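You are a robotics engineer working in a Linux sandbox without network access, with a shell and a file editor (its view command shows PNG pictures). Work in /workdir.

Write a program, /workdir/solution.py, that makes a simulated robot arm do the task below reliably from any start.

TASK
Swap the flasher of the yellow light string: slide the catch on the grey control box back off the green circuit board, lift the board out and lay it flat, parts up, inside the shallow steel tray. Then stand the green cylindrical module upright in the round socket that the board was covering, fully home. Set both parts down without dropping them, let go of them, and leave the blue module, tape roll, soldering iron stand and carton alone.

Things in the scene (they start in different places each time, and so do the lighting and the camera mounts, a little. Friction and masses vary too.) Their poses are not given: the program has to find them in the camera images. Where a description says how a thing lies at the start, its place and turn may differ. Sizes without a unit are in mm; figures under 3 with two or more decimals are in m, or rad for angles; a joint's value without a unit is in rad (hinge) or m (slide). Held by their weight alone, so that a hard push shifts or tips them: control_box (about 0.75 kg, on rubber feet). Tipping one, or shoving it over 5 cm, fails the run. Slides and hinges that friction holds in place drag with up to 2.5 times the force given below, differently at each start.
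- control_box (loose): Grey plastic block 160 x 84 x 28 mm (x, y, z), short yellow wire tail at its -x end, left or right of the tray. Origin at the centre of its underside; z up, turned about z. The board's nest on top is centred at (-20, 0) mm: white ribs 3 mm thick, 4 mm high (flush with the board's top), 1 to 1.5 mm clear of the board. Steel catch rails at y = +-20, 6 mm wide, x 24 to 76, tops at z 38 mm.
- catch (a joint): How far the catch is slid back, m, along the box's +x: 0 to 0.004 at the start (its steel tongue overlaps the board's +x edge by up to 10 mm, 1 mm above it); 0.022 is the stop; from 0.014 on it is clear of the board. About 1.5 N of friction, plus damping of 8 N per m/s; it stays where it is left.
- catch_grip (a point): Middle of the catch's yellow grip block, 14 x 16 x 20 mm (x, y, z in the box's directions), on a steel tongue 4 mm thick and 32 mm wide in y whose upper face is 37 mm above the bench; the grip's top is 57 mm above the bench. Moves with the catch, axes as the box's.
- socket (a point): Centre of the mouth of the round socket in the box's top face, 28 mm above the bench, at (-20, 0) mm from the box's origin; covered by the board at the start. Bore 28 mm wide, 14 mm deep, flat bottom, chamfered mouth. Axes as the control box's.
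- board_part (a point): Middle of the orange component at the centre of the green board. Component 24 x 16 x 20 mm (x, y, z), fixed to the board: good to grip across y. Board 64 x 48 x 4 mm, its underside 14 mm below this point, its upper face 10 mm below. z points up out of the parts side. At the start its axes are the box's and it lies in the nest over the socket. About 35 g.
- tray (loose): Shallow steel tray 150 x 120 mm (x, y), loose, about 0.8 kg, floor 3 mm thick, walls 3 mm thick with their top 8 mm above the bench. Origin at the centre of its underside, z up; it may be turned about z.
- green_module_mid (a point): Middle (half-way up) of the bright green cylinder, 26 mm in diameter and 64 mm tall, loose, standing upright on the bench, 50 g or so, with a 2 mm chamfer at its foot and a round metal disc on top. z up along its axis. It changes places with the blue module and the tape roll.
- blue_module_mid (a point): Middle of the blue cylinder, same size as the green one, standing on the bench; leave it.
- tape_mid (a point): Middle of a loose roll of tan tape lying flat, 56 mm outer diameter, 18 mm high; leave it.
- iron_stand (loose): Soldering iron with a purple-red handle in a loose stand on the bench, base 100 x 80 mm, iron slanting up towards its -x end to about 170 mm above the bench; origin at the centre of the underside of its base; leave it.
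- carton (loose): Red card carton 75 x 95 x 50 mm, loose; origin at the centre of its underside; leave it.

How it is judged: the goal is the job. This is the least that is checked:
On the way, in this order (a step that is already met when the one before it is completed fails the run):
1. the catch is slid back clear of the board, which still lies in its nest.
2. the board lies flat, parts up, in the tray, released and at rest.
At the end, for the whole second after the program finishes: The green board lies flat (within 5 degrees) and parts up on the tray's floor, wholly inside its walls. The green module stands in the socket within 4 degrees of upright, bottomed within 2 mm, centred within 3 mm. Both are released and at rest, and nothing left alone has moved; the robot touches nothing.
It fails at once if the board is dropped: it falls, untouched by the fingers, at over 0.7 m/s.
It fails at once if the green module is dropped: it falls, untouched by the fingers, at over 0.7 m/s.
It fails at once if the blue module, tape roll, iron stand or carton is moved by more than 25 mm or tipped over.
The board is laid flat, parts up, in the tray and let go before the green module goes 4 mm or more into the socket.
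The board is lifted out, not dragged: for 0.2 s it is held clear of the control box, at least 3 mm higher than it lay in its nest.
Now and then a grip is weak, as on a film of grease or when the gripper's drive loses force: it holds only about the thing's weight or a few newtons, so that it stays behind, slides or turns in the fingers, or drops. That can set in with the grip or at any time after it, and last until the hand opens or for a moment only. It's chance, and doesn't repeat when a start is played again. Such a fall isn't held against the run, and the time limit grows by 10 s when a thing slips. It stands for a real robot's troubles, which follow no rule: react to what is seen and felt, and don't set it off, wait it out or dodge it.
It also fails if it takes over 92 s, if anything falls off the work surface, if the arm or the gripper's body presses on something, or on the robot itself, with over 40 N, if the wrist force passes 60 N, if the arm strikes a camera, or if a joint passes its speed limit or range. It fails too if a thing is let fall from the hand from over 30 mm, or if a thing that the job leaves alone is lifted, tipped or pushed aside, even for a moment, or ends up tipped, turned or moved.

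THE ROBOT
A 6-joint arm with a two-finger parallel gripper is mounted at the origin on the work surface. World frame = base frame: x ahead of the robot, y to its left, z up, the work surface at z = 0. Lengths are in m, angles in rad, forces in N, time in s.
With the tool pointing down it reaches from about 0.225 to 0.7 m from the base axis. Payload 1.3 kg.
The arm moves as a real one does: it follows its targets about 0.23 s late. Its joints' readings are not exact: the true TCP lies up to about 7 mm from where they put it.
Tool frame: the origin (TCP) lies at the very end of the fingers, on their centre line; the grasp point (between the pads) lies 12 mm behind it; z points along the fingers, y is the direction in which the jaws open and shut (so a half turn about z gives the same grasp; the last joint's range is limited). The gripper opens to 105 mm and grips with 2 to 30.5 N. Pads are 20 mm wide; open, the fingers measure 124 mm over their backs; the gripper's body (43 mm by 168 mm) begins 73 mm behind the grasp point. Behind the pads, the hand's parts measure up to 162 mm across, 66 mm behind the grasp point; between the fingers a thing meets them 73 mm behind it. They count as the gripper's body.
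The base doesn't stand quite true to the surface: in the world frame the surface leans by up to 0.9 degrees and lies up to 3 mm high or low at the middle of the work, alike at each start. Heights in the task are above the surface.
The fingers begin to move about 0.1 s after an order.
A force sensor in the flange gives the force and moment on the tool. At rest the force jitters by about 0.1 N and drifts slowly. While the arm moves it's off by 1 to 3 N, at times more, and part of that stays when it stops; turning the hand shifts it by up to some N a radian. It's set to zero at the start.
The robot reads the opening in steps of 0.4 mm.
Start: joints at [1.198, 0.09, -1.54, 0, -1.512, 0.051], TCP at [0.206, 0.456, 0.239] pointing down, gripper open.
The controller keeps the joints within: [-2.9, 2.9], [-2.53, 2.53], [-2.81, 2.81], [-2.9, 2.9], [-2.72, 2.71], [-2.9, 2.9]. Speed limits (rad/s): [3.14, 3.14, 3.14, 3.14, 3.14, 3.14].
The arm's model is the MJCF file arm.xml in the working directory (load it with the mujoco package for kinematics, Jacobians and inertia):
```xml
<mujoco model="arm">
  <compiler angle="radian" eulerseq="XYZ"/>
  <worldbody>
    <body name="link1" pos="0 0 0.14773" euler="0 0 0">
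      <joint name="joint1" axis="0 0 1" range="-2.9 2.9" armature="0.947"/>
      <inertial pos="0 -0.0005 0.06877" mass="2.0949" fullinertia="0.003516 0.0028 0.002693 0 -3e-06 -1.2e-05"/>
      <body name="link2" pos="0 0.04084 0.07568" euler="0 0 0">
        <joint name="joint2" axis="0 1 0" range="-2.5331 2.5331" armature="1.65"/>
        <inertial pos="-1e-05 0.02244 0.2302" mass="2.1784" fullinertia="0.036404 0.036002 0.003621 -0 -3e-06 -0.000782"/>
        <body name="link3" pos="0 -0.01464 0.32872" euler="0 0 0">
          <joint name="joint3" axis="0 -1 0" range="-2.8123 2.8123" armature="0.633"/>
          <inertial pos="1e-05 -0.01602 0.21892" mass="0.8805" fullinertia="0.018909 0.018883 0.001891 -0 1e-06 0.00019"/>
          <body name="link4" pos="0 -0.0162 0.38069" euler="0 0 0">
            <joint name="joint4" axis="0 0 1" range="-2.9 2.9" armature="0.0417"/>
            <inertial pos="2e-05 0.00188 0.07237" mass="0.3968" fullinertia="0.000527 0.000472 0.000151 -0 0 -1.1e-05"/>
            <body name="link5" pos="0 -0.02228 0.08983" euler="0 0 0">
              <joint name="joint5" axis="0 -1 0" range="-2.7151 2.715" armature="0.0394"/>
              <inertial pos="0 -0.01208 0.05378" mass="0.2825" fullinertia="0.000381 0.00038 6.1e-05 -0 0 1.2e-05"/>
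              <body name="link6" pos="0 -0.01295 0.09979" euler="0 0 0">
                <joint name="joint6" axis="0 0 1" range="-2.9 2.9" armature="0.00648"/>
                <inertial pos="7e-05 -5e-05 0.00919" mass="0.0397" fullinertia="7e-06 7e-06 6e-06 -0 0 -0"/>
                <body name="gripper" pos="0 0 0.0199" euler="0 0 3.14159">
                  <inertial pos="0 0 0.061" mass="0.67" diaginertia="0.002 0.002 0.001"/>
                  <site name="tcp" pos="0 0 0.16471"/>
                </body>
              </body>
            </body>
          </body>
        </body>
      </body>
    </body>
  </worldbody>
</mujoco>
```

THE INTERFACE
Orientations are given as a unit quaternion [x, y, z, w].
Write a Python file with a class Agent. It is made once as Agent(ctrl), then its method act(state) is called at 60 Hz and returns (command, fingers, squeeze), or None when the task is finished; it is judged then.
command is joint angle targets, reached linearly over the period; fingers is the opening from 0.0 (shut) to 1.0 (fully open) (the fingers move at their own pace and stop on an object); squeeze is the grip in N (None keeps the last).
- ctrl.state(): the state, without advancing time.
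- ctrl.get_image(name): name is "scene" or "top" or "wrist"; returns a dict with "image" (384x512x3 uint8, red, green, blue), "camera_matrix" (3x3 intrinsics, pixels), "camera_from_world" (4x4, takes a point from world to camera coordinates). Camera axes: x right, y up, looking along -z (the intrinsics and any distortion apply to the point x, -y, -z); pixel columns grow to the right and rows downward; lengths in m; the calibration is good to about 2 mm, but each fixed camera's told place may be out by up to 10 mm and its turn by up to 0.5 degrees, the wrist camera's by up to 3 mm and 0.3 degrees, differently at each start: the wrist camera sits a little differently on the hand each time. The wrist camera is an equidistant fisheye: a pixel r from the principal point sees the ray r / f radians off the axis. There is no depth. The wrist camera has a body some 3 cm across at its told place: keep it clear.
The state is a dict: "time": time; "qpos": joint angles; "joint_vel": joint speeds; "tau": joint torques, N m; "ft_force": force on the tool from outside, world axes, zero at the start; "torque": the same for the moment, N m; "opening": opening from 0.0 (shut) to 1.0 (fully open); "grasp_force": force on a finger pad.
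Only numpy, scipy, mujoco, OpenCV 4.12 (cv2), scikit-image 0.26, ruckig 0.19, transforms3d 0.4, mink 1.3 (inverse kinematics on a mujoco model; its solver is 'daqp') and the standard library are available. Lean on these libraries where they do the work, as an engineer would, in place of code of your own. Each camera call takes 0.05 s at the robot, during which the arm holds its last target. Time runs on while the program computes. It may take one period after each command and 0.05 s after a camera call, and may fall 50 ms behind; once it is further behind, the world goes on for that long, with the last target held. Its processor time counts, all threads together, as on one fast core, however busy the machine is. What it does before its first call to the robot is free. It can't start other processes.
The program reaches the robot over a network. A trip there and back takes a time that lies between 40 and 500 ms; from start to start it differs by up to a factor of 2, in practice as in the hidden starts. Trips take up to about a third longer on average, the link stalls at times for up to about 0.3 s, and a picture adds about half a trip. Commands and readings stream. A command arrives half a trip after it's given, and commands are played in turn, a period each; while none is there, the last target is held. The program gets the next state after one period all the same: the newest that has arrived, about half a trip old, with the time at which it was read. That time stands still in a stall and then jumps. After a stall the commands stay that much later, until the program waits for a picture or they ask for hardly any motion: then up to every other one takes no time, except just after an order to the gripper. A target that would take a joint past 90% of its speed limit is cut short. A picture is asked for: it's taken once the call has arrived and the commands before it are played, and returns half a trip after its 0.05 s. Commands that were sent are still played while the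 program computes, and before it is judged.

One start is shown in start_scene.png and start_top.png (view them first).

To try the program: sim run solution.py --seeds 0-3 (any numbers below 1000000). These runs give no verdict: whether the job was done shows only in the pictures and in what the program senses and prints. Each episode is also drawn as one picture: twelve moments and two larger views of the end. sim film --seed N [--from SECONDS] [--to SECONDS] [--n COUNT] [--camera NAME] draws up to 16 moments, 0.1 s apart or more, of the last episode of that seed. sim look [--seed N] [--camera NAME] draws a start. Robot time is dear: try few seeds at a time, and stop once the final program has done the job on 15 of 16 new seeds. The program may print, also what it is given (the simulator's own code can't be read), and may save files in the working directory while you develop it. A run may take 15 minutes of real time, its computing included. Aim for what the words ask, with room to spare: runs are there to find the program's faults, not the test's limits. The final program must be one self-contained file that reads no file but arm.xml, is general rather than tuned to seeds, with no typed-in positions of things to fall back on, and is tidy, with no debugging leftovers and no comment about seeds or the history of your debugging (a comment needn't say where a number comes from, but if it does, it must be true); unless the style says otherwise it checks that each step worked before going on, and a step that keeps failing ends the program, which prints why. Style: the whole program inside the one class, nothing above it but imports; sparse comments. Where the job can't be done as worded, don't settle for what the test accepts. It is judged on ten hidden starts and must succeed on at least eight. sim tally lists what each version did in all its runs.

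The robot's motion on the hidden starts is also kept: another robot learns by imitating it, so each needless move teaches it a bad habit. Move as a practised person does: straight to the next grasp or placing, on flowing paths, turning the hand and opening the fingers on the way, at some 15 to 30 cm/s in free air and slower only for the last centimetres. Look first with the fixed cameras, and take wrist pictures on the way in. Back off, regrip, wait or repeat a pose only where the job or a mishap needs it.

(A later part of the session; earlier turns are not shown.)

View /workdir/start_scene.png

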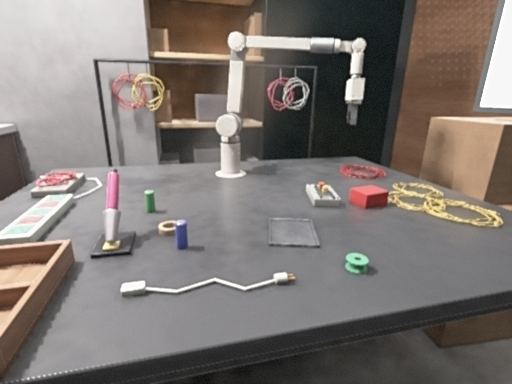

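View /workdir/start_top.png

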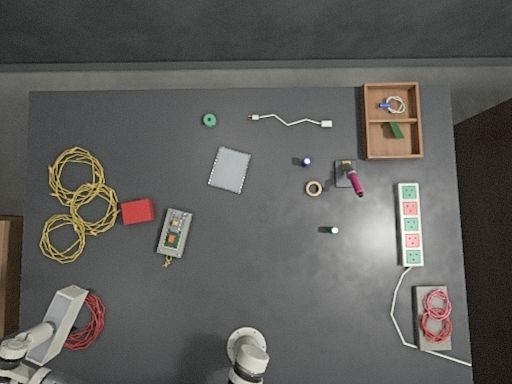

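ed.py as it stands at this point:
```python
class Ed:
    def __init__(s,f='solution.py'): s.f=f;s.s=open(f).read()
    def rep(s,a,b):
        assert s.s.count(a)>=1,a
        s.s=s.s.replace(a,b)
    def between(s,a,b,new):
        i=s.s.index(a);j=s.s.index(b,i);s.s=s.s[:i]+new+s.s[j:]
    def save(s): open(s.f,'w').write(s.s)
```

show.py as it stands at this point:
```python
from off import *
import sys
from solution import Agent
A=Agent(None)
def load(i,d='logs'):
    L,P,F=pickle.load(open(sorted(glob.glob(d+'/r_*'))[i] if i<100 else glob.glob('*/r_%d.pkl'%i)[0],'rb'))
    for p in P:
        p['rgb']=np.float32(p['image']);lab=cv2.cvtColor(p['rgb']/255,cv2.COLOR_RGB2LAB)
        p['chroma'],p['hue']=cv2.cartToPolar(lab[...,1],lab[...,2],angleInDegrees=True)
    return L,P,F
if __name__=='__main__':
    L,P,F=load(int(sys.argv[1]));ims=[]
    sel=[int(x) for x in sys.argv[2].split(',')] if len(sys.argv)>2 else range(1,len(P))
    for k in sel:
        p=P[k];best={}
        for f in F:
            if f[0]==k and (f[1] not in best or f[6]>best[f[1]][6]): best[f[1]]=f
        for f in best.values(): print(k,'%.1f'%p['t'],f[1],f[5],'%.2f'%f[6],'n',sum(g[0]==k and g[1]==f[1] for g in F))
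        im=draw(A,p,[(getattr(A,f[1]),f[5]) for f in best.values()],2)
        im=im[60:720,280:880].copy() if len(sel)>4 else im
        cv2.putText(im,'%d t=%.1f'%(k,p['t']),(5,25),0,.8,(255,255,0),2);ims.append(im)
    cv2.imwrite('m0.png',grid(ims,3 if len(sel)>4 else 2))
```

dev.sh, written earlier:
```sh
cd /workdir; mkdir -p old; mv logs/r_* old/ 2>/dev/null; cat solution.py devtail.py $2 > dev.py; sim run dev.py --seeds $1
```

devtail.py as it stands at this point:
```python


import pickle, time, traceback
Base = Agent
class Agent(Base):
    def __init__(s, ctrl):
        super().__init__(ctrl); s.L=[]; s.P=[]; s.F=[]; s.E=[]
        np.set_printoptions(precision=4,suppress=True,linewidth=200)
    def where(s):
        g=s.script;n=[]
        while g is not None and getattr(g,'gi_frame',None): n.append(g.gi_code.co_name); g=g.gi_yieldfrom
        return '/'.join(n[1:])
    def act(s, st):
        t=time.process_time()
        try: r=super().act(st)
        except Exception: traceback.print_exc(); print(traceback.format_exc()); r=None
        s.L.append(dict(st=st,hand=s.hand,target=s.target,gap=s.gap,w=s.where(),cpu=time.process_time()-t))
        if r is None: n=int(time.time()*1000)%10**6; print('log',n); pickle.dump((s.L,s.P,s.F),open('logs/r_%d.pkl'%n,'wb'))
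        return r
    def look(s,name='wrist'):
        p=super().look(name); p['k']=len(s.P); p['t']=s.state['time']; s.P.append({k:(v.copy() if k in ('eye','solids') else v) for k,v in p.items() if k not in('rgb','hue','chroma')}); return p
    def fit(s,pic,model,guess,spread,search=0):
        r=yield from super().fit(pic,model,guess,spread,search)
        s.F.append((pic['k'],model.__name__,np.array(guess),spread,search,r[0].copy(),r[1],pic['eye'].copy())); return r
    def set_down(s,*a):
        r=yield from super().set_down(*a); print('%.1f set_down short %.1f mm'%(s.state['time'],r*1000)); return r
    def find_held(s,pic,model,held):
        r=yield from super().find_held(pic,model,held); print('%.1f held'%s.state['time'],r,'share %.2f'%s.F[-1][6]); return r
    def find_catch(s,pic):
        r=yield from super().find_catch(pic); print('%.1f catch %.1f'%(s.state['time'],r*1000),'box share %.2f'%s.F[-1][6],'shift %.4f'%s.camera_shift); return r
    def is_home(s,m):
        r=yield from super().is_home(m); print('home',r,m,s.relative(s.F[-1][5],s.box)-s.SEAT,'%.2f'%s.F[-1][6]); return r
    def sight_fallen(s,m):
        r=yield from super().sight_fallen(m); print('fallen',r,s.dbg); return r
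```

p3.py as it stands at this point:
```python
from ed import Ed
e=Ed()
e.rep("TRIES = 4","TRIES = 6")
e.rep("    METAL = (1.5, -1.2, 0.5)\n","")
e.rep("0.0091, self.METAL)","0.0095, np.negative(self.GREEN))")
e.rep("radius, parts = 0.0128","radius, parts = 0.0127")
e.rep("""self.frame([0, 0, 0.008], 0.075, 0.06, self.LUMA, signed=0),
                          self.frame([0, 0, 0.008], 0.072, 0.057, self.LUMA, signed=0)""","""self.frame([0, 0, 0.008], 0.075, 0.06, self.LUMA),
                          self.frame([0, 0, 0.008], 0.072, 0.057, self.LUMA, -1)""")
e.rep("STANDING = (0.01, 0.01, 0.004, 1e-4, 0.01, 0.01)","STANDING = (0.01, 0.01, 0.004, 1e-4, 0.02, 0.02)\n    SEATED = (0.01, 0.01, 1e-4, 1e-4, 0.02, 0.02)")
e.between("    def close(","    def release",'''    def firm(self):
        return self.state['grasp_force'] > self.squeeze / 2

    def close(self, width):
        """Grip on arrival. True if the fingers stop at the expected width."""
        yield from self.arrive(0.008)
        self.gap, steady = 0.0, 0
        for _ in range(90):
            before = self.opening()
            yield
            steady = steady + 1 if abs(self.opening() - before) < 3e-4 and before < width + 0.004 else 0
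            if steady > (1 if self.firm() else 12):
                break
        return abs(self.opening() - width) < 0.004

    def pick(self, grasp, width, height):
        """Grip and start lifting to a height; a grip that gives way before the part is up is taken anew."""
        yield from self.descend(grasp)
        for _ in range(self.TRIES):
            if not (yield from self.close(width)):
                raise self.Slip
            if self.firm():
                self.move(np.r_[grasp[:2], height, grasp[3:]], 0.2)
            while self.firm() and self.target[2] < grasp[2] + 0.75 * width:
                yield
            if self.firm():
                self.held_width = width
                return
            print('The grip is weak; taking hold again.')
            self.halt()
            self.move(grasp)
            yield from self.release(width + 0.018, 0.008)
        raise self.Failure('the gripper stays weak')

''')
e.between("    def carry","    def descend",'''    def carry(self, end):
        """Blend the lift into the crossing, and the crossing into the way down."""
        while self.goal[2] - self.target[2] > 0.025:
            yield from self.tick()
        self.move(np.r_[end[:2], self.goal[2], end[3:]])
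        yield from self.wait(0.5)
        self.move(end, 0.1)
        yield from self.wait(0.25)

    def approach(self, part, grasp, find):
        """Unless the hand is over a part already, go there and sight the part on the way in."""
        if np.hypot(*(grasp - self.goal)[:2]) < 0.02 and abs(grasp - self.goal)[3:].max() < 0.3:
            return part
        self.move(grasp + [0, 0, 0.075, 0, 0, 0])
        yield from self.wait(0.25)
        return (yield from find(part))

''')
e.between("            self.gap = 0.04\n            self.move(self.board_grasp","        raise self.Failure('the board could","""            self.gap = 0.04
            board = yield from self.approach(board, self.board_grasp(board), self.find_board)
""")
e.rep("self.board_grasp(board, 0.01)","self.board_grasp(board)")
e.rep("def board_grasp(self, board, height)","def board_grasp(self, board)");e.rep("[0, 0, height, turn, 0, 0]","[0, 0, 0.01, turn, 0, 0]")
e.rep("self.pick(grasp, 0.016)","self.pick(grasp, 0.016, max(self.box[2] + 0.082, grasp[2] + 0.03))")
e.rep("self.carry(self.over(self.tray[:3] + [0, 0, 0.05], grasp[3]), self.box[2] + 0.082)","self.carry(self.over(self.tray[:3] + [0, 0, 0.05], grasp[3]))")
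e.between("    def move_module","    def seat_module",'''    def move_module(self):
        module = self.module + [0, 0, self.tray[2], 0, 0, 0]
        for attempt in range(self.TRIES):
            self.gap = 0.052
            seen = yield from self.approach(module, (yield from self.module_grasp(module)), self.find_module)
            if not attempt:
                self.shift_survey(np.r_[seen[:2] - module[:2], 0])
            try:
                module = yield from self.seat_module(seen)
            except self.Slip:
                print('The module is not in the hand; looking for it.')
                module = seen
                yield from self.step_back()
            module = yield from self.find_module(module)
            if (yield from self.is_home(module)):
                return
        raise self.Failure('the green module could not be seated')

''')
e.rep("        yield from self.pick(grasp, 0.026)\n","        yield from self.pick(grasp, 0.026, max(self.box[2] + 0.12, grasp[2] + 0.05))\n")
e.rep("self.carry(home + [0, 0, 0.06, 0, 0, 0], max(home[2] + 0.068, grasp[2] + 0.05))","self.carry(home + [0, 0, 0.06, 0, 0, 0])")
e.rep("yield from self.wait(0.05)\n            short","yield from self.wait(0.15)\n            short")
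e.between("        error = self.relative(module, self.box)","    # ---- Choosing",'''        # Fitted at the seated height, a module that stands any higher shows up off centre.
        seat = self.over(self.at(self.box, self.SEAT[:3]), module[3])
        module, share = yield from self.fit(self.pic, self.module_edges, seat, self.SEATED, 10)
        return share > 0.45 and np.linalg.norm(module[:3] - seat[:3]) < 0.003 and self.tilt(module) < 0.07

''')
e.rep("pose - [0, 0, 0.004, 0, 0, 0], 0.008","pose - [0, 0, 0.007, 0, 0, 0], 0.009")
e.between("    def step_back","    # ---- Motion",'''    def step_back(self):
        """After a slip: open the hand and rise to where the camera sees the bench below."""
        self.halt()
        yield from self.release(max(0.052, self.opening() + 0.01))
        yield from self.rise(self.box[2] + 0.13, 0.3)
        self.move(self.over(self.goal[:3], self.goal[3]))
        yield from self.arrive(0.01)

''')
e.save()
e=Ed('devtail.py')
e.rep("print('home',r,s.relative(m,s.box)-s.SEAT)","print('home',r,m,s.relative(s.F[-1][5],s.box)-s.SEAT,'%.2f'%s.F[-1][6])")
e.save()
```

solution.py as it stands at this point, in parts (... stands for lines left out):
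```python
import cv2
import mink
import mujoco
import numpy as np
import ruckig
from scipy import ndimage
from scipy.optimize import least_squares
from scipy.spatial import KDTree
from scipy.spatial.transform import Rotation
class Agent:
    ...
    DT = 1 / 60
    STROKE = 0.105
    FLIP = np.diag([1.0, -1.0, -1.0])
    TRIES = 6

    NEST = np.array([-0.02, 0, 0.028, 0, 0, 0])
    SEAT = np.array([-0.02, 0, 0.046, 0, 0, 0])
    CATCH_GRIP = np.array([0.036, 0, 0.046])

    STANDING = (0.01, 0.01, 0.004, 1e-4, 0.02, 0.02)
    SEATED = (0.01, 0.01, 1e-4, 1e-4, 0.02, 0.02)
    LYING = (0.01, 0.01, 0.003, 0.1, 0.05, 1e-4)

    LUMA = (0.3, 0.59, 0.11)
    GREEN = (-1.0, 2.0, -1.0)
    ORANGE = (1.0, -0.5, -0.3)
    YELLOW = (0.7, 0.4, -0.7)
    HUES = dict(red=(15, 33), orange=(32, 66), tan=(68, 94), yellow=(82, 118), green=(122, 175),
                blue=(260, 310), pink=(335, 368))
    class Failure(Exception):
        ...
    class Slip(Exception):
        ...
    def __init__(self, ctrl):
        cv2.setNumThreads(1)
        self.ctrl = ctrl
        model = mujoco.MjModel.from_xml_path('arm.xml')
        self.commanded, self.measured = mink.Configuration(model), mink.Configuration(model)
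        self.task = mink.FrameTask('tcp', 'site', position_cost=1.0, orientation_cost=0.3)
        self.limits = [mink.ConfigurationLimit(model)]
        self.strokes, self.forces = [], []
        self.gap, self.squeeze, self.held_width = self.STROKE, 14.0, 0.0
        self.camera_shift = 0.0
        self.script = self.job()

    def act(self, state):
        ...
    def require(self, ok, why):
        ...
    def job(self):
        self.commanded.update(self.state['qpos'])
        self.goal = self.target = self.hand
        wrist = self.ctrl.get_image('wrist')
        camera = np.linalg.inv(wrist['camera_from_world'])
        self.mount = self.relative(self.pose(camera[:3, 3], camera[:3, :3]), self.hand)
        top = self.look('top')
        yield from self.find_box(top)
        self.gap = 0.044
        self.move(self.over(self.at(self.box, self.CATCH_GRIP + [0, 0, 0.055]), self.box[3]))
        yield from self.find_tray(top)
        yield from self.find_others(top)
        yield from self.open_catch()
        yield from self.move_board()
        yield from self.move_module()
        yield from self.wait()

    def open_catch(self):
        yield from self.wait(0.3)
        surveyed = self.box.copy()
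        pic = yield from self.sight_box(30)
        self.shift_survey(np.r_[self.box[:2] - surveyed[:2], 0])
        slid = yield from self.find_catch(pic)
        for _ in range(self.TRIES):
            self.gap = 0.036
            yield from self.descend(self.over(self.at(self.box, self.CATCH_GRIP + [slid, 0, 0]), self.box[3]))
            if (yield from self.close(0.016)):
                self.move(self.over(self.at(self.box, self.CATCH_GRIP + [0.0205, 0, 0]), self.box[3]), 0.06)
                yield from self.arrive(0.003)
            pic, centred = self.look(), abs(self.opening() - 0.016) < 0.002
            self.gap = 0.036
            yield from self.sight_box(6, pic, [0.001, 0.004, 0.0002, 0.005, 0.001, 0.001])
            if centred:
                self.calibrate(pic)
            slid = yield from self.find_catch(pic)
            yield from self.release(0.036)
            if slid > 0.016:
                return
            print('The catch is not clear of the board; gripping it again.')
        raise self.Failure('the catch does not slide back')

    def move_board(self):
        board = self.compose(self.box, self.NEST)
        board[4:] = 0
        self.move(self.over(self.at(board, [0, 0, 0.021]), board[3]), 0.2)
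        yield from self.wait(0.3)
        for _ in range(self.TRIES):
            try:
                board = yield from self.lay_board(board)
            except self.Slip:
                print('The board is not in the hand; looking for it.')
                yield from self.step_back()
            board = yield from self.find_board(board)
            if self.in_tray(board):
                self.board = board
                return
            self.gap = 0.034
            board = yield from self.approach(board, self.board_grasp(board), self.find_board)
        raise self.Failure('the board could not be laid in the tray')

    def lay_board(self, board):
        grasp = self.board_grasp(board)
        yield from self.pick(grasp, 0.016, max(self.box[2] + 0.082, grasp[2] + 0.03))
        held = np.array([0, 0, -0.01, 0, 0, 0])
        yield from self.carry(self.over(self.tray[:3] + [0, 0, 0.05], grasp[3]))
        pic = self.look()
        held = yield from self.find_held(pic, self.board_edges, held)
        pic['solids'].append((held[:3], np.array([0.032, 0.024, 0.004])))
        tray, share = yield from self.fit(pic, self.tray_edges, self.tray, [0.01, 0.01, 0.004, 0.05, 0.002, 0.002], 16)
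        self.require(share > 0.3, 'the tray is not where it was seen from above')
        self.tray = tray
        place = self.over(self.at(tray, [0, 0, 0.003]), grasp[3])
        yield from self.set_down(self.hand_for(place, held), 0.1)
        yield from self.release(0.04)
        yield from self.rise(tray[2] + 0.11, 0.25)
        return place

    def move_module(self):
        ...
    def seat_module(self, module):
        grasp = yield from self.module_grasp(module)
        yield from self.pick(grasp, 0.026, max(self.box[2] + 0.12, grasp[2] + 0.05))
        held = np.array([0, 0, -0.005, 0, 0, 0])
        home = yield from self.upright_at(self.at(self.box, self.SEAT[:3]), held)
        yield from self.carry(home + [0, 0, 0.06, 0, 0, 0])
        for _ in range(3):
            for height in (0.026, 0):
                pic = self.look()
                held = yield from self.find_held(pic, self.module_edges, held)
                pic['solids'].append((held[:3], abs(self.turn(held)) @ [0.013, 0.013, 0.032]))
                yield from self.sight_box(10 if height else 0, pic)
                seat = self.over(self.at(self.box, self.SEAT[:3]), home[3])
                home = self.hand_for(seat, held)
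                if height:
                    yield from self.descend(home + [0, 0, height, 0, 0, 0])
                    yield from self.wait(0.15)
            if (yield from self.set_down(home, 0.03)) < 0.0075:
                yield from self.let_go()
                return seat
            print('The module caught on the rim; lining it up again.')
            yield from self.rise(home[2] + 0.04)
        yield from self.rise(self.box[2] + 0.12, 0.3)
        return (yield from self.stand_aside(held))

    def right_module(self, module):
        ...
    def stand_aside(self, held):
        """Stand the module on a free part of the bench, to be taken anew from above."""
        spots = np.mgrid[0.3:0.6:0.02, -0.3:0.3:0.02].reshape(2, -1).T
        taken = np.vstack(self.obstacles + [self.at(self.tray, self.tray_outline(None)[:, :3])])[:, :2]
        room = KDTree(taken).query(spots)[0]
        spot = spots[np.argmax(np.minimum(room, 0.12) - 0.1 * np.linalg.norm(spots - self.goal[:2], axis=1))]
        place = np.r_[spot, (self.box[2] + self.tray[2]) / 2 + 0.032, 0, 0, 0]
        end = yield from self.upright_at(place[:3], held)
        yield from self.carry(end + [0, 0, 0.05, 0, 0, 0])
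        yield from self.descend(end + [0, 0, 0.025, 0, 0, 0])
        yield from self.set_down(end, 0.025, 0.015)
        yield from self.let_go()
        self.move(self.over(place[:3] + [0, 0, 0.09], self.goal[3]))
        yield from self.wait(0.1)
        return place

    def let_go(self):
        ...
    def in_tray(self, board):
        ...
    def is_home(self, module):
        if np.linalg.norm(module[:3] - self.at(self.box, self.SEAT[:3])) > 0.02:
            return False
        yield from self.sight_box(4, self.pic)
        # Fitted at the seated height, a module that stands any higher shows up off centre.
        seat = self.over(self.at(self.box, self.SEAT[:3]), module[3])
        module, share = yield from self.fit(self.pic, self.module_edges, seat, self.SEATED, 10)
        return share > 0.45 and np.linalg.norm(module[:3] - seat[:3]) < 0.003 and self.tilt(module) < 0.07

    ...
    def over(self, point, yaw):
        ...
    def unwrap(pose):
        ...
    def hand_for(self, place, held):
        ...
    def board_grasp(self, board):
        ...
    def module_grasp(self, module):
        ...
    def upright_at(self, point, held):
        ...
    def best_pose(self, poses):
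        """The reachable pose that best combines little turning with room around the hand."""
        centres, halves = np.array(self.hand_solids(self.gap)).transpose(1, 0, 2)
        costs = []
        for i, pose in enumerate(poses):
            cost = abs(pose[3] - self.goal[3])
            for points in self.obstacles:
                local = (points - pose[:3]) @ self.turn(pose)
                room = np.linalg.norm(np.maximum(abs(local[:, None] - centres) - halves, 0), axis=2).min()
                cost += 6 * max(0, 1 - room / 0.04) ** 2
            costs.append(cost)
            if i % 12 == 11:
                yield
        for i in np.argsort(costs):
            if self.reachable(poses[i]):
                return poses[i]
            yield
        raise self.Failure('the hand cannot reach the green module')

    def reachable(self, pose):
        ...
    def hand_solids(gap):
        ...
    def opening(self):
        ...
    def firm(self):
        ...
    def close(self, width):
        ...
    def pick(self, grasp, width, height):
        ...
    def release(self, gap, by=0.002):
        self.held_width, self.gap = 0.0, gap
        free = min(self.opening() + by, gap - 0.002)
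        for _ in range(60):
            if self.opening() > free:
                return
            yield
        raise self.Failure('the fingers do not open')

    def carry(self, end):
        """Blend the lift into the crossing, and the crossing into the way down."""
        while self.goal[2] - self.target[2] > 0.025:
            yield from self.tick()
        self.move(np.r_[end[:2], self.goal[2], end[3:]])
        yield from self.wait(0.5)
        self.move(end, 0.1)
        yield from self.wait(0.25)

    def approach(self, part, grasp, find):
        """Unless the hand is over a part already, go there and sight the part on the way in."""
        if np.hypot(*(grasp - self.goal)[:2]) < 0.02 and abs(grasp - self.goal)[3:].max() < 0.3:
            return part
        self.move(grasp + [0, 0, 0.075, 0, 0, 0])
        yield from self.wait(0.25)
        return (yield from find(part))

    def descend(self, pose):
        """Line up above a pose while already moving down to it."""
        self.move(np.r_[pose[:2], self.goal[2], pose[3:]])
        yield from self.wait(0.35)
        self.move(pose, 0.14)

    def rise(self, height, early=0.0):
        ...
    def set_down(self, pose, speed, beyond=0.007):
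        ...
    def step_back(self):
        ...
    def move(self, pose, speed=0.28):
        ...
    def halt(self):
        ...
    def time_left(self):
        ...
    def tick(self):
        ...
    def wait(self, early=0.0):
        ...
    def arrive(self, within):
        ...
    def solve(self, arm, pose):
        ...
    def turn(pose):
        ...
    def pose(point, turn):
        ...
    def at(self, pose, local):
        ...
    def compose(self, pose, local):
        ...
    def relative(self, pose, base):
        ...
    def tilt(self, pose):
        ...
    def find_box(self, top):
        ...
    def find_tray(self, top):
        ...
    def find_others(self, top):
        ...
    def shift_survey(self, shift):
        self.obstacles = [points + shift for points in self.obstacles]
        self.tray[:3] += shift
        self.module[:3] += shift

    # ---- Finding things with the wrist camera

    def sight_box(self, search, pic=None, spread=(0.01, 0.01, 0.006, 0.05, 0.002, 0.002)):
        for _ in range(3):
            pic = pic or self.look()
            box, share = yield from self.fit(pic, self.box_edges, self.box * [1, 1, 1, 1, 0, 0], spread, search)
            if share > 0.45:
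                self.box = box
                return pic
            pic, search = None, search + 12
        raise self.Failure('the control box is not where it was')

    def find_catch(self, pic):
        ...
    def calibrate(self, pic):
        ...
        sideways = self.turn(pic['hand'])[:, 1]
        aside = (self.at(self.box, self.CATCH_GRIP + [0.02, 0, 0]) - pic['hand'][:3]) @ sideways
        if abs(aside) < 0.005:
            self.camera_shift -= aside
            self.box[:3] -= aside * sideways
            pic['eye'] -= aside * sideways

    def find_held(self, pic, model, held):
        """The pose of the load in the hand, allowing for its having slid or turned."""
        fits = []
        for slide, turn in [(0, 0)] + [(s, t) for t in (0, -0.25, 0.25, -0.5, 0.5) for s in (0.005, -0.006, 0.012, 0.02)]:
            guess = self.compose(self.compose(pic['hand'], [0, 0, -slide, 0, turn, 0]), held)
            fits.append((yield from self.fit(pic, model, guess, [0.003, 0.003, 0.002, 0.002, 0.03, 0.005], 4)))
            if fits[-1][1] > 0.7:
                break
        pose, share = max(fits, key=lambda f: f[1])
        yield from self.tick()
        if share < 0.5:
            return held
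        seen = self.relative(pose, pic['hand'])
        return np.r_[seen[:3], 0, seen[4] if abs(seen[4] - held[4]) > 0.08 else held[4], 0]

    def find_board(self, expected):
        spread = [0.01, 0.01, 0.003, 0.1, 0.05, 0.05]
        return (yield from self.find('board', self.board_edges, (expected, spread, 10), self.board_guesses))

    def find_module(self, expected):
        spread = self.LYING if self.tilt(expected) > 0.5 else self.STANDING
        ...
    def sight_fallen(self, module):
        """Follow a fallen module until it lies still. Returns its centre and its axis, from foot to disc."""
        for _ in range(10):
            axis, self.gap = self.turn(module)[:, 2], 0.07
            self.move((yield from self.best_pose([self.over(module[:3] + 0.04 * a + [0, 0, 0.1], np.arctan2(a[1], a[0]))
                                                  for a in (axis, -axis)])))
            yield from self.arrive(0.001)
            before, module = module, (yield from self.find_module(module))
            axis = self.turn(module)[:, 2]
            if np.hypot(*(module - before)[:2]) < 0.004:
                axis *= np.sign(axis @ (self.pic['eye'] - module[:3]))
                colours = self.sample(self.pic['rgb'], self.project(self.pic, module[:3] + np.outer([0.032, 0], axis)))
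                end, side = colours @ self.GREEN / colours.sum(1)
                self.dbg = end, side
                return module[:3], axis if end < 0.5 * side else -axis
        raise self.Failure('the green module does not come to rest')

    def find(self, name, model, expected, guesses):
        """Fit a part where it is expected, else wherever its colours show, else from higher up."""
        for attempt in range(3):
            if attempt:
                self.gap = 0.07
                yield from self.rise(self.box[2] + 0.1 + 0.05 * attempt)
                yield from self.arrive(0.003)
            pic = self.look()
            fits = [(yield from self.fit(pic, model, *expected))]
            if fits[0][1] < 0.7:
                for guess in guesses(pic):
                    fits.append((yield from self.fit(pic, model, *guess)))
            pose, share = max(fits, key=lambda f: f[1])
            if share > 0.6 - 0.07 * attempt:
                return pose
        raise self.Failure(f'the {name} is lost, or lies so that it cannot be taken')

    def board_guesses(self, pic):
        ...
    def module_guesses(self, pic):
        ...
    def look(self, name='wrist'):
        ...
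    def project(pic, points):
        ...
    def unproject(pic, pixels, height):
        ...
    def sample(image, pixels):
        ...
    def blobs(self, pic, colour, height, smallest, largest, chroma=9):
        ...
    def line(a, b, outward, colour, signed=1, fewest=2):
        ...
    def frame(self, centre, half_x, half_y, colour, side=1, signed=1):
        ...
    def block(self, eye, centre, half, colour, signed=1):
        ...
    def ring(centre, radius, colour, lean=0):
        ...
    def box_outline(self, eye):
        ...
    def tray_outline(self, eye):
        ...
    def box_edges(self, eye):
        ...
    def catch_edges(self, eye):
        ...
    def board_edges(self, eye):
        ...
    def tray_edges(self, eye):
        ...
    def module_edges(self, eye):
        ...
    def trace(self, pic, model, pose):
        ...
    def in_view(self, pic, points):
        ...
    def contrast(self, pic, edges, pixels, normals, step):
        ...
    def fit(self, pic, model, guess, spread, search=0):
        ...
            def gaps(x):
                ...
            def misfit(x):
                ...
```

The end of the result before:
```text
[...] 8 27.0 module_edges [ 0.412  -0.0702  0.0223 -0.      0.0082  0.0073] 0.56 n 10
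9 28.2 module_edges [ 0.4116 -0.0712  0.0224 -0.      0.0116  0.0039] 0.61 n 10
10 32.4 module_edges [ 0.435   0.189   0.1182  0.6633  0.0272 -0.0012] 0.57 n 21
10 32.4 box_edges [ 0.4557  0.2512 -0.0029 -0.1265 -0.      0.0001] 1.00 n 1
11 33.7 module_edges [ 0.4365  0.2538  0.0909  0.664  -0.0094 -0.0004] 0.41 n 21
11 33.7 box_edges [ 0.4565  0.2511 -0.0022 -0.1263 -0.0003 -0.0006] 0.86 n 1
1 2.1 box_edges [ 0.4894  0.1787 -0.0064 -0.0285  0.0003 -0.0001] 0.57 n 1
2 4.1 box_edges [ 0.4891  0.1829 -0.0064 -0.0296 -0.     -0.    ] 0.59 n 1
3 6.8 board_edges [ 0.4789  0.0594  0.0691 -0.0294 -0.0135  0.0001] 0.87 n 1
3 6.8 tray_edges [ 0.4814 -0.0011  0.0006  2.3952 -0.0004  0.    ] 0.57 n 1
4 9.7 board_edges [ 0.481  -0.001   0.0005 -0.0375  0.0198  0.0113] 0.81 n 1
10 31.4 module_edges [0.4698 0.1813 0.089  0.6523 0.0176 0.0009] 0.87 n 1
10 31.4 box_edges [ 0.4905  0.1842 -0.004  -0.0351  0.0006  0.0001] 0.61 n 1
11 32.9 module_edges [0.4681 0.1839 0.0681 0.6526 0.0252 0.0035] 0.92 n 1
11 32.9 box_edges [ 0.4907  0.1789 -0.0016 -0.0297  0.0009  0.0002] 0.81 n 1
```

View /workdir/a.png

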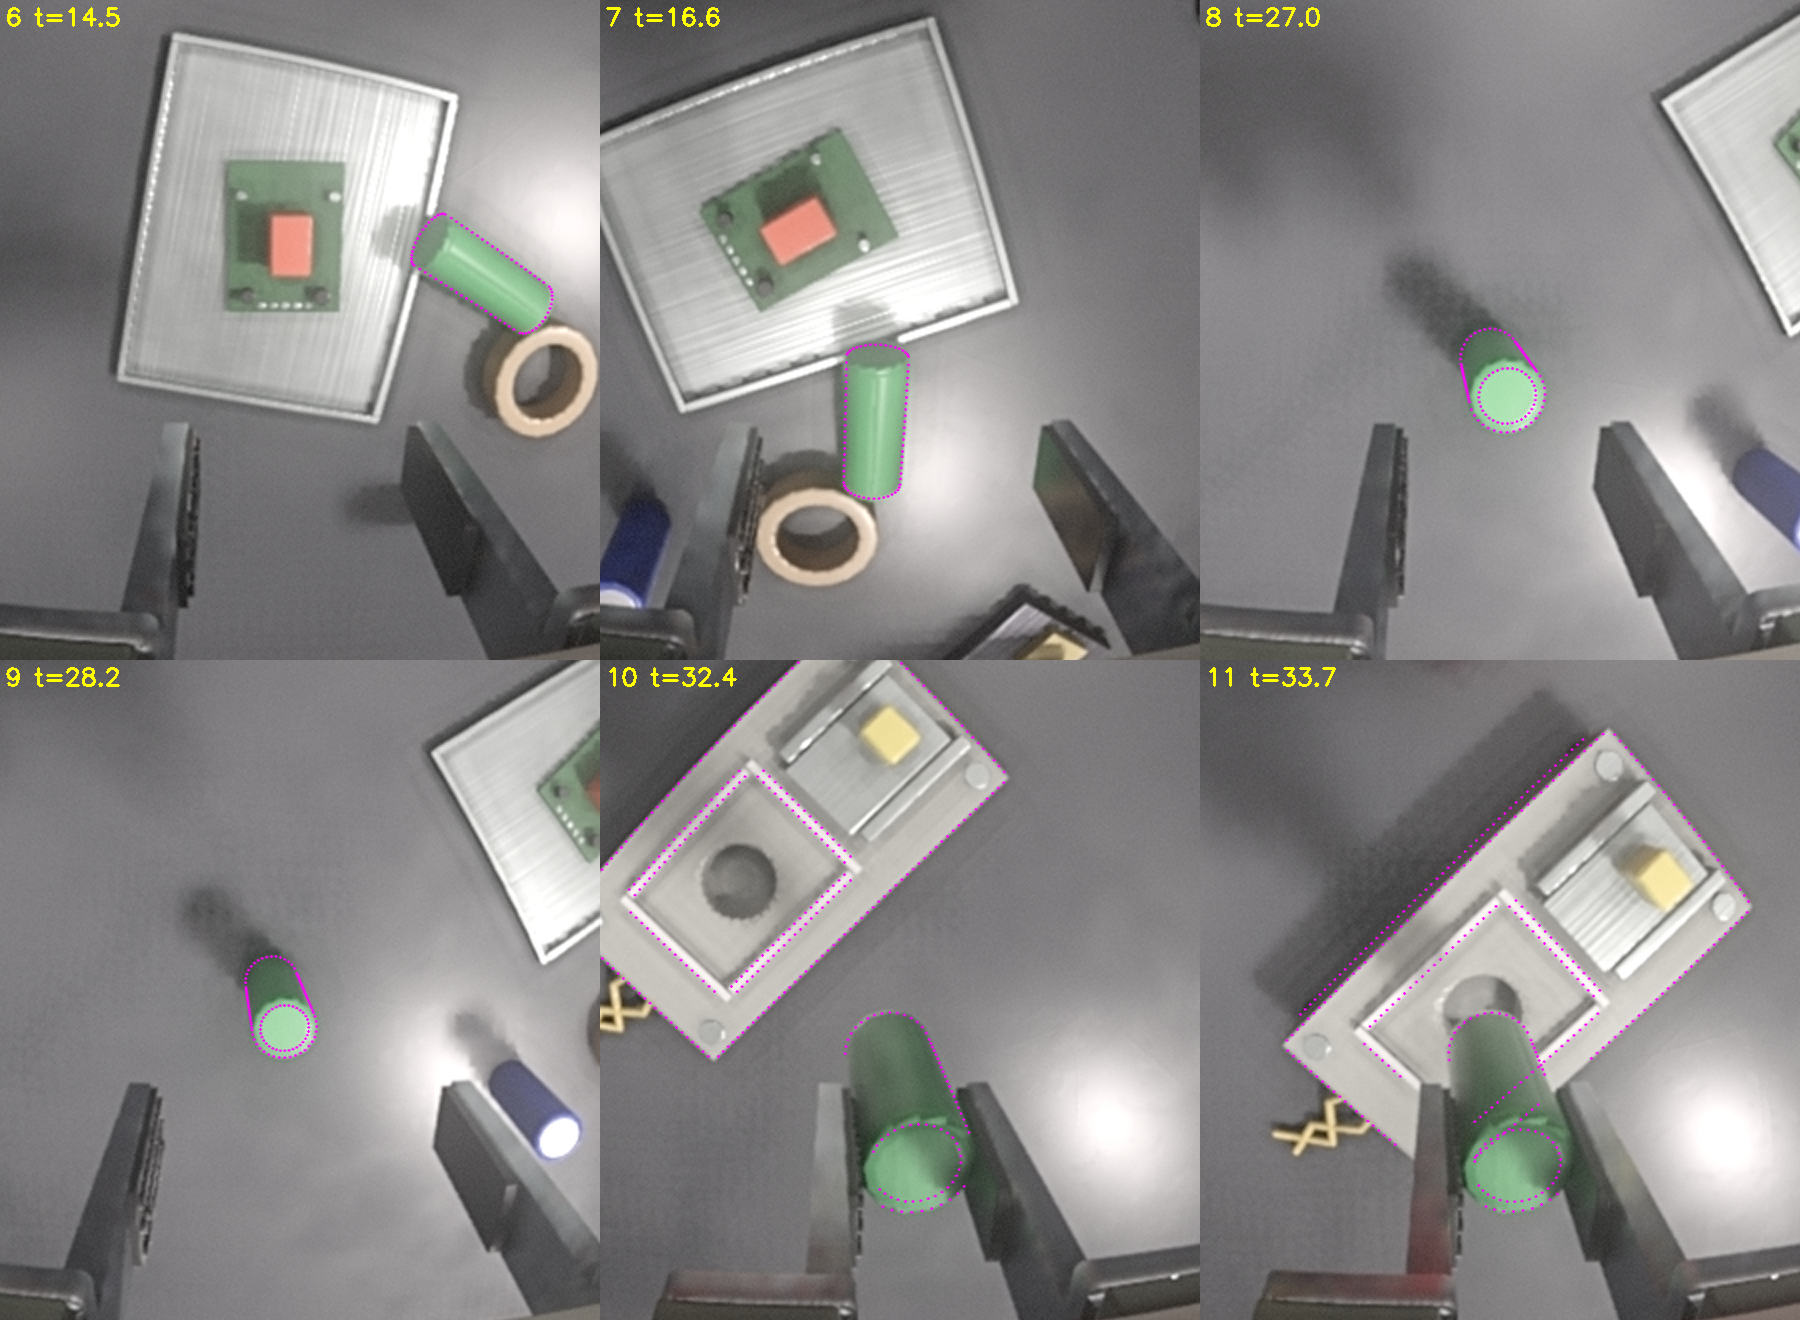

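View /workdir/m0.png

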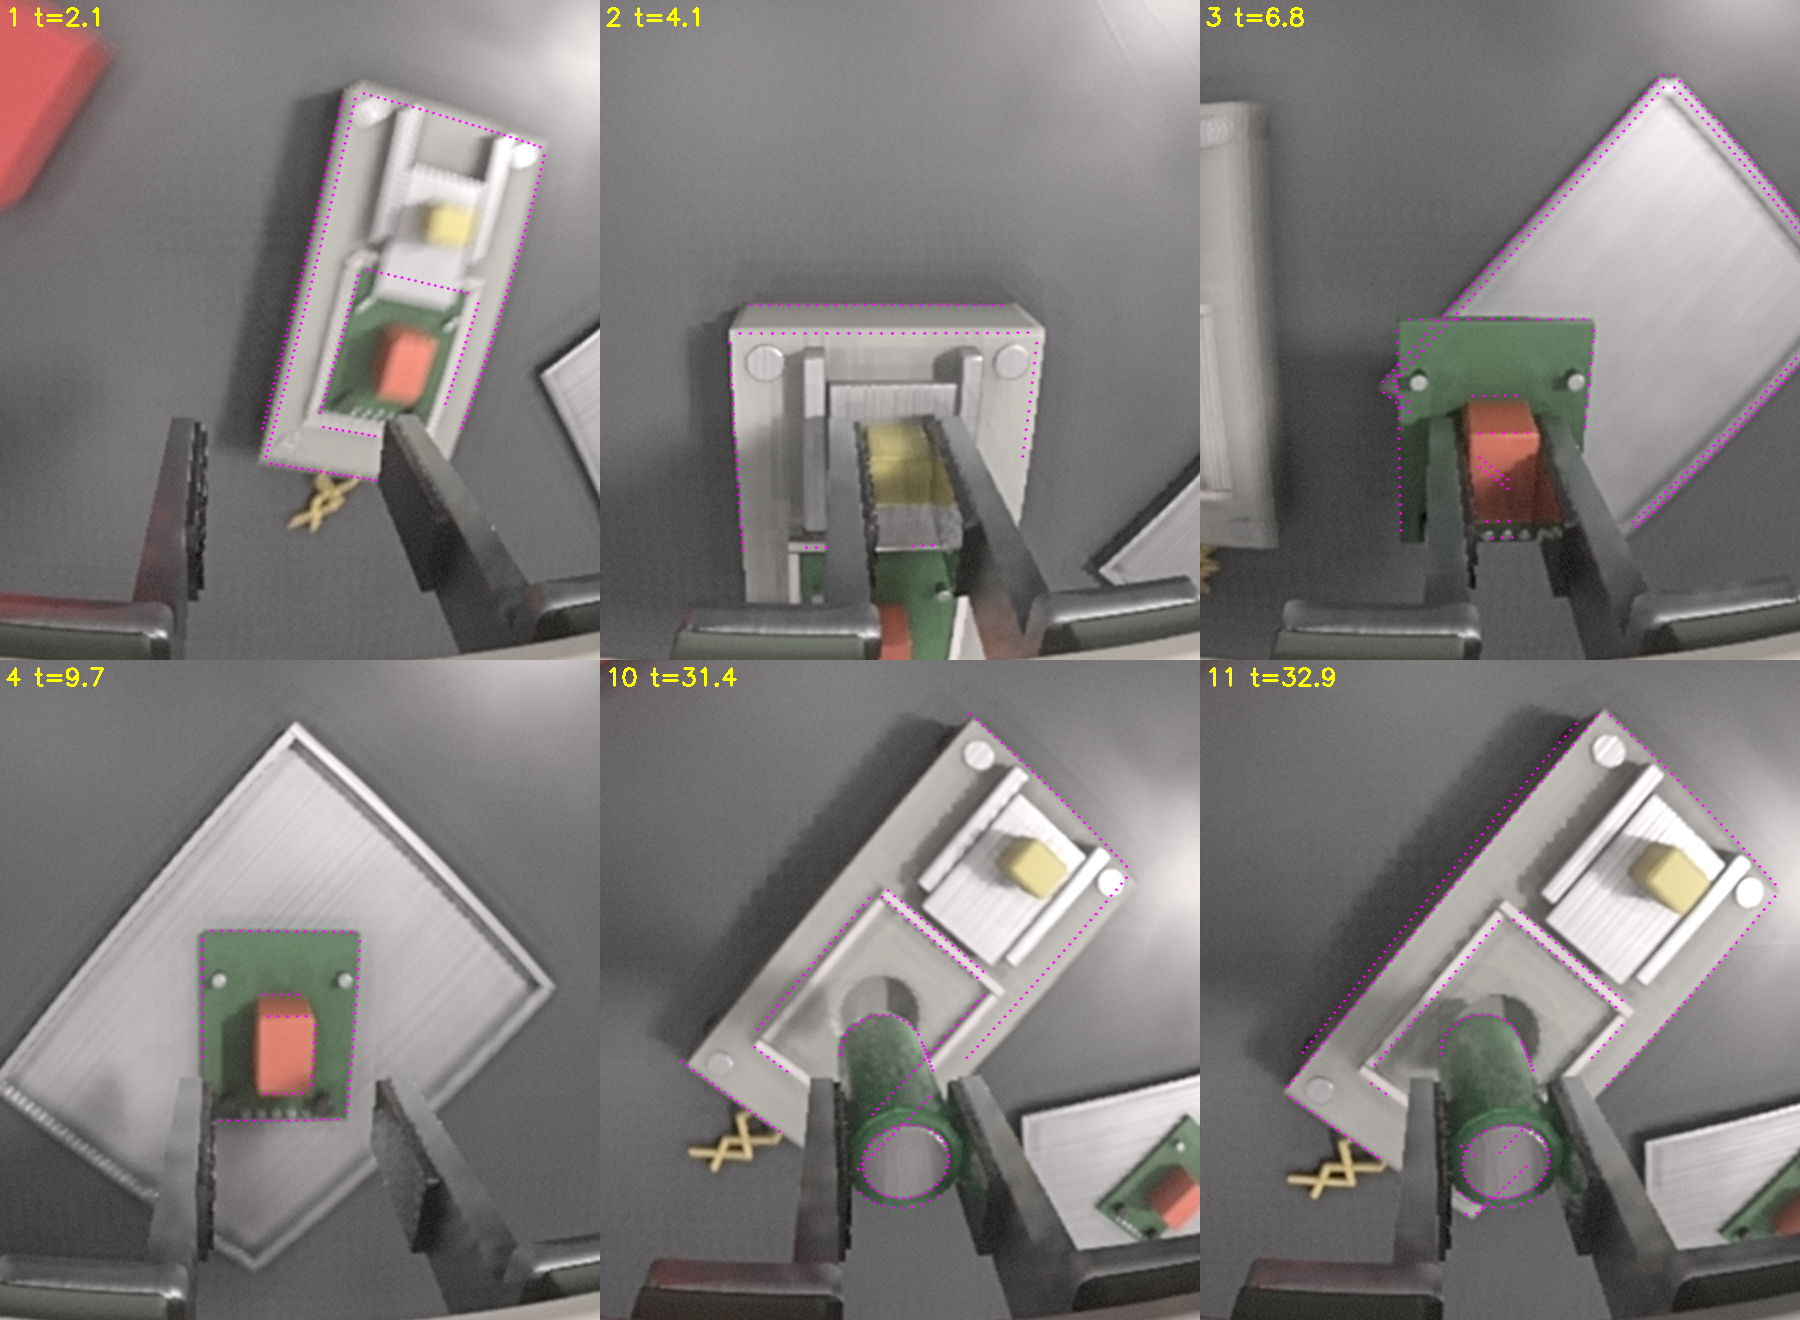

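```bash
cd /workdir; cat > p5.py <<'E'
from ed import Ed
e=Ed()
e.rep("""        self.move(self.over(self.at(self.box, self.CATCH_GRIP + [0, 0, 0.055]), self.box[3]))
        yield from self.find_tray(top)
        yield from self.find_others(top)
""","""        above_catch = self.over(self.at(self.box, self.CATCH_GRIP + [0, 0, 0.04]), self.box[3])
        self.move(above_catch + [0, 0, 0.03, 0, 0, 0])
        yield from self.find_tray(top)
        yield from self.find_others(top)
        yield from self.round_off(above_catch)
""")
e.rep("""        yield from self.wait(0.3)
        surveyed = self.box.copy()
        pic = yield from self.sight_box(30)
""","""        surveyed = self.box.copy()
        yield from self.sight_box(30)
""")
e.rep("slid = yield from self.find_catch(pic)\n        for","slid = yield from self.find_catch(self.pic)\n        for")
e.rep("""            yield from self.sight_box(6, pic, [0.001, 0.004, 0.0002, 0.005, 0.001, 0.001])
            if centred:
                self.calibrate(pic)
""","""            box, share = yield from self.fit(pic, self.box_edges, self.box, [0.001, 0.004, 0.0002, 0.005, 0.001, 0.001], 6)
            if share > 0.5:
                self.box = box
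                if centred:
                    self.calibrate(pic)
""")
e.between("        yield from self.carry(self.over(self.tray[:3]","        yield from self.set_down(self.hand_for(place","""        yield from self.carry(self.over(self.tray[:3] + [0, 0, 0.05], grasp[3]))
        held = yield from self.find_held(self.look(), self.board_edges, held, [0.032, 0.024, 0.004])
        self.tray = yield from self.sight('tray', self.tray_edges, self.tray, 16, self.pic)
        place = self.over(self.at(self.tray, [0, 0, 0.003]), grasp[3])
""")
e.rep("self.rise(tray[2] + 0.11, 0.25)","self.rise(self.tray[2] + 0.11, 0.2)")
e.between("        yield from self.carry(home + ","        yield from self.rise(self.box[2] + 0.12, 0.3)","""        yield from self.carry(home + [0, 0, 0.04, 0, 0, 0])
        for _ in range(3):
            held = yield from self.find_held(self.look(), self.module_edges, held, [0.013, 0.013, 0.032])
            yield from self.sight_box(10, self.pic)
            seat = self.over(self.at(self.box, self.SEAT[:3]), home[3])
            home = self.hand_for(seat, held)
            yield from self.descend(home + [0, 0, 0.022, 0, 0, 0], 0.06)
            if (yield from self.set_down(home, 0.03)) < 0.0075:
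                yield from self.let_go()
                return seat
            print('The module caught on the rim; lining it up again.')
            yield from self.rise(home[2] + 0.035)
""")
e.rep("""        yield from self.carry(end + [0, 0, 0.05, 0, 0, 0])
        yield from self.descend(end + [0, 0, 0.025, 0, 0, 0])
""","""        yield from self.carry(end + [0, 0, 0.07, 0, 0, 0])
        yield from self.descend(end + [0, 0, 0.02, 0, 0, 0])
""")
e.rep("""        self.move(np.r_[end[:2], self.goal[2], end[3:]])
        yield from self.wait(0.5)
        self.move(end, 0.1)
        yield from self.wait(0.25)
""",'''        self.move(np.r_[end[:2], self.goal[2], end[3:]])
        yield from self.round_off(end)

    def round_off(self, end):
        """Bend the end of a crossing downwards; returns when the hand is slow enough for a sharp picture."""
        yield from self.wait(0.35)
        self.move(end, 0.08)
        yield from self.wait(0.18)
''')
e.rep("""        self.move(grasp + [0, 0, 0.075, 0, 0, 0])
        yield from self.wait(0.25)
""","""        self.move(grasp + [0, 0, 0.078, 0, 0, 0])
        yield from self.round_off(grasp + [0, 0, 0.052, 0, 0, 0])
""")
e.rep("def descend(self, pose):","def descend(self, pose, speed=0.14):");e.rep("self.move(pose, 0.14)","self.move(pose, speed)")
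e.between("    def sight_box","    def find_catch",'''    def sight(self, name, model, expected, search, pic=None):
        """Fit a thing that stands level near its last known place, with a new picture if the fit is poor."""
        for good in (0.75, 0.65, 0.5):
            pic = pic or self.look()
            pic['solids'] += self.load
            pose, share = yield from self.fit(pic, model, expected * [1, 1, 1, 1, 0, 0], self.LEVEL, search)
            if share > good:
                return pose
            pic, search = None, search + 6
        raise self.Failure(f'the {name} is not where it was')

    def sight_box(self, search, pic=None):
        self.box = yield from self.sight('control box', self.box_edges, self.box, search, pic)

''')
e.rep("    STANDING =","    LEVEL = (0.01, 0.01, 0.006, 0.05, 0.002, 0.002)\n    STANDING =")
e.rep("self.strokes, self.forces = [], []","self.strokes, self.forces, self.load = [], [], []")
e.rep("self.held_width, self.gap = 0.0, gap","self.held_width, self.gap, self.load = 0.0, gap, []")
e.rep("def find_held(self, pic, model, held):","def find_held(self, pic, model, held, half):")
e.between("        if share < 0.5:\n            return held","    def find_board","""        if share > 0.5:
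            seen = self.relative(pose, pic['hand'])
            held = np.r_[seen[:3], 0, seen[4] if abs(seen[4] - held[4]) > 0.08 else held[4], 0]
        self.load = [(held[:3], abs(self.turn(held)) @ half)]
        return held

""")
e.between("            self.move((yield from self.best_pose([self.over(module[:3] + 0.04","            yield from self.arrive(0.001)","""            views = [self.over(module[:3] + 0.05 * a + [0, 0, 0.1], np.arctan2(a[1], a[0])) + [0, 0, 0, 0, pitch, 0]
                     for pitch in (0.35, 0.1) for a in (axis, -axis)]
            self.move((yield from self.best_pose(views)))
""")
e.rep("np.argsort(costs)","np.argsort(costs, kind='stable')")
e.between("                colours = self.sample(self.pic","        raise self.Failure('the green module does not come","""                return module[:3], axis if self.shows_disc(module[:3] + 0.032 * axis) else -axis
""")
e.rep("    def find(self, name","""    def shows_disc(self, point):
        colour = self.sample(self.pic['rgb'], self.project(self.pic, [point]))[0]
        self.dbg = colour @ self.GREEN / colour.sum()
        return colour @ self.GREEN < 0.055 * colour.sum()

    def find(self, name""")
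e.rep("if share > 0.6 - 0.07 * attempt:","if share > 0.65 - 0.08 * attempt:")
e.save()
e=Ed('devtail.py')
e.rep("def find_held(s,pic,model,held):","def find_held(s,*a):");e.rep("find_held(pic,model,held)","find_held(*a)")
e.s+='''    def sight(s,name,*a):
        k=len(s.F); r=yield from super().sight(name,*a); print('%.1f'%s.state['time'],name,r[:4],[round(float(f[6]),2) for f in s.F[k:]]); return r
'''
e.save()
E
python p5.py; cp logs/* old/; cat > t13.py <<'E'
from show import *
o=[]
for fn in sorted(glob.glob('old/r_*')):
    L,P,F=load(int(fn.split('_')[1][:-4]))
    for f in F:
        if f[1]=='module_edges' and f[6]>.7 and A.tilt(f[5])<.1:
            A.pic=P[f[0]];A.shows_disc(A.at(f[5],[0,0,.032]));o.append(A.dbg)
print(np.sort(o).round(3)[[0,1,len(o)//2,-5,-4,-3,-2,-1]])
E
python t13.py;  bash dev.sh 15,16,17 injm.py | grep -v drawn
```

```text
[-0.021 -0.017 -0.005  0.     0.     0.     0.002  0.003]
seed 15: ran (19.65 s, 0.06 s of it while the program computed)
  peaks (forces smoothed over 0.04 s; joint_speed as a share of its limit): {'wrist_N': 9.06, 'joint_speed': 0.18}
  printed:
    2.6 control box [ 0.4916  0.1837 -0.0016 -0.0199] [0.81]
    2.6 catch 2.0 box share 0.81 shift 0.0000
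    4.5 catch 17.5 box share 0.71 shift -0.0031
    7.5 held [-0.0014 -0.0003 -0.0113  0.      0.      0.    ] share 0.87
    7.9 tray [ 0.4821  0.0045 -0.0043  2.3912] [0.64, 0.65, 0.65]
    9.2 set_down short -0.3 mm
    15.5 held [-0.0013 -0.0001 -0.0058  0.      0.      0.    ] share 0.97
    15.5 control box [ 0.4898  0.1837 -0.0033 -0.0087] [1.0]
    17.2 set_down short 0.1 mm
    18.3 control box [ 0.4901  0.1825 -0.0011 -0.0092] [1.0]
    home True [ 0.4691  0.184   0.0423 -0.7103  0.029  -0.0081] [-0.      0.0009 -0.     -0.7012  0.0345 -0.0078] 0.88
    Done: the board lies in the tray and the green module is home.
    log 892970
seed 16: ran (21.57 s, 0.06 s of it while the program computed)
  peaks (forces smoothed over 0.04 s; joint_speed as a share of its limit): {'wrist_N': 12.58, 'joint_speed': 0.25}
  printed:
    2.4 control box [ 0.4567  0.2529 -0.001  -0.1256] [0.85]
    2.4 catch 3.5 box share 0.85 shift 0.0000
    4.3 catch 17.5 box share 0.97 shift -0.0005
    8.2 held [-0.0015 -0.     -0.0119  0.      0.      0.    ] share 0.92
    8.3 tray [ 0.5952 -0.1367 -0.0056  2.831 ] [0.97]
    9.7 set_down short -0.7 mm
    The grip is weak; taking hold again.
    17.4 held [ 0.001   0.0003 -0.0063  0.      0.      0.    ] share 0.93
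    17.4 control box [ 0.4559  0.2524 -0.0014 -0.1238] [0.97]
    19.1 set_down short -0.2 mm
    20.2 control box [ 0.4562  0.2524 -0.0019 -0.1239] [0.95]
    home True [ 0.4353  0.2544  0.0425 -0.1255  0.0164 -0.0088] [-0.     -0.0002 -0.     -0.0016  0.009  -0.0041] 0.80
    Done: the board lies in the tray and the green module is home.
    log 891208
seed 17: ran (20.5 s, 0.06 s of it while the program computed)
  peaks (forces smoothed over 0.04 s; joint_speed as a share of its limit): {'wrist_N': 9.32, 'joint_speed': 0.22}
  printed:
    2.8 control box [ 0.4925  0.0687 -0.0036 -0.1104] [0.93]
    2.9 catch 1.5 box share 0.93 shift 0.0000
    4.8 catch 17.0 box share 0.86 shift -0.0007
    7.8 held [-0.0016 -0.0003 -0.0104  0.      0.      0.    ] share 0.87
    7.8 tray [ 0.5616  0.2267 -0.0023  1.4332] [0.97]
    9.1 set_down short -0.1 mm
    16.5 held [ 0.0001  0.0002 -0.0073  0.      0.      0.    ] share 0.91
    16.5 control box [ 0.4921  0.0683 -0.0032 -0.1103] [0.99]
    18.0 set_down short 0.9 mm
    19.1 control box [ 0.4922  0.0682 -0.0033 -0.1101] [0.97]
    home True [ 0.4717  0.0704  0.0422 -0.1077  0.0255  0.0024] [-0.0003 -0.0001 -0.      0.0024  0.0199 -0.0005] 0.79
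    Done: the board lies in the tray and the green module is home.
    log 889169
3 run
```

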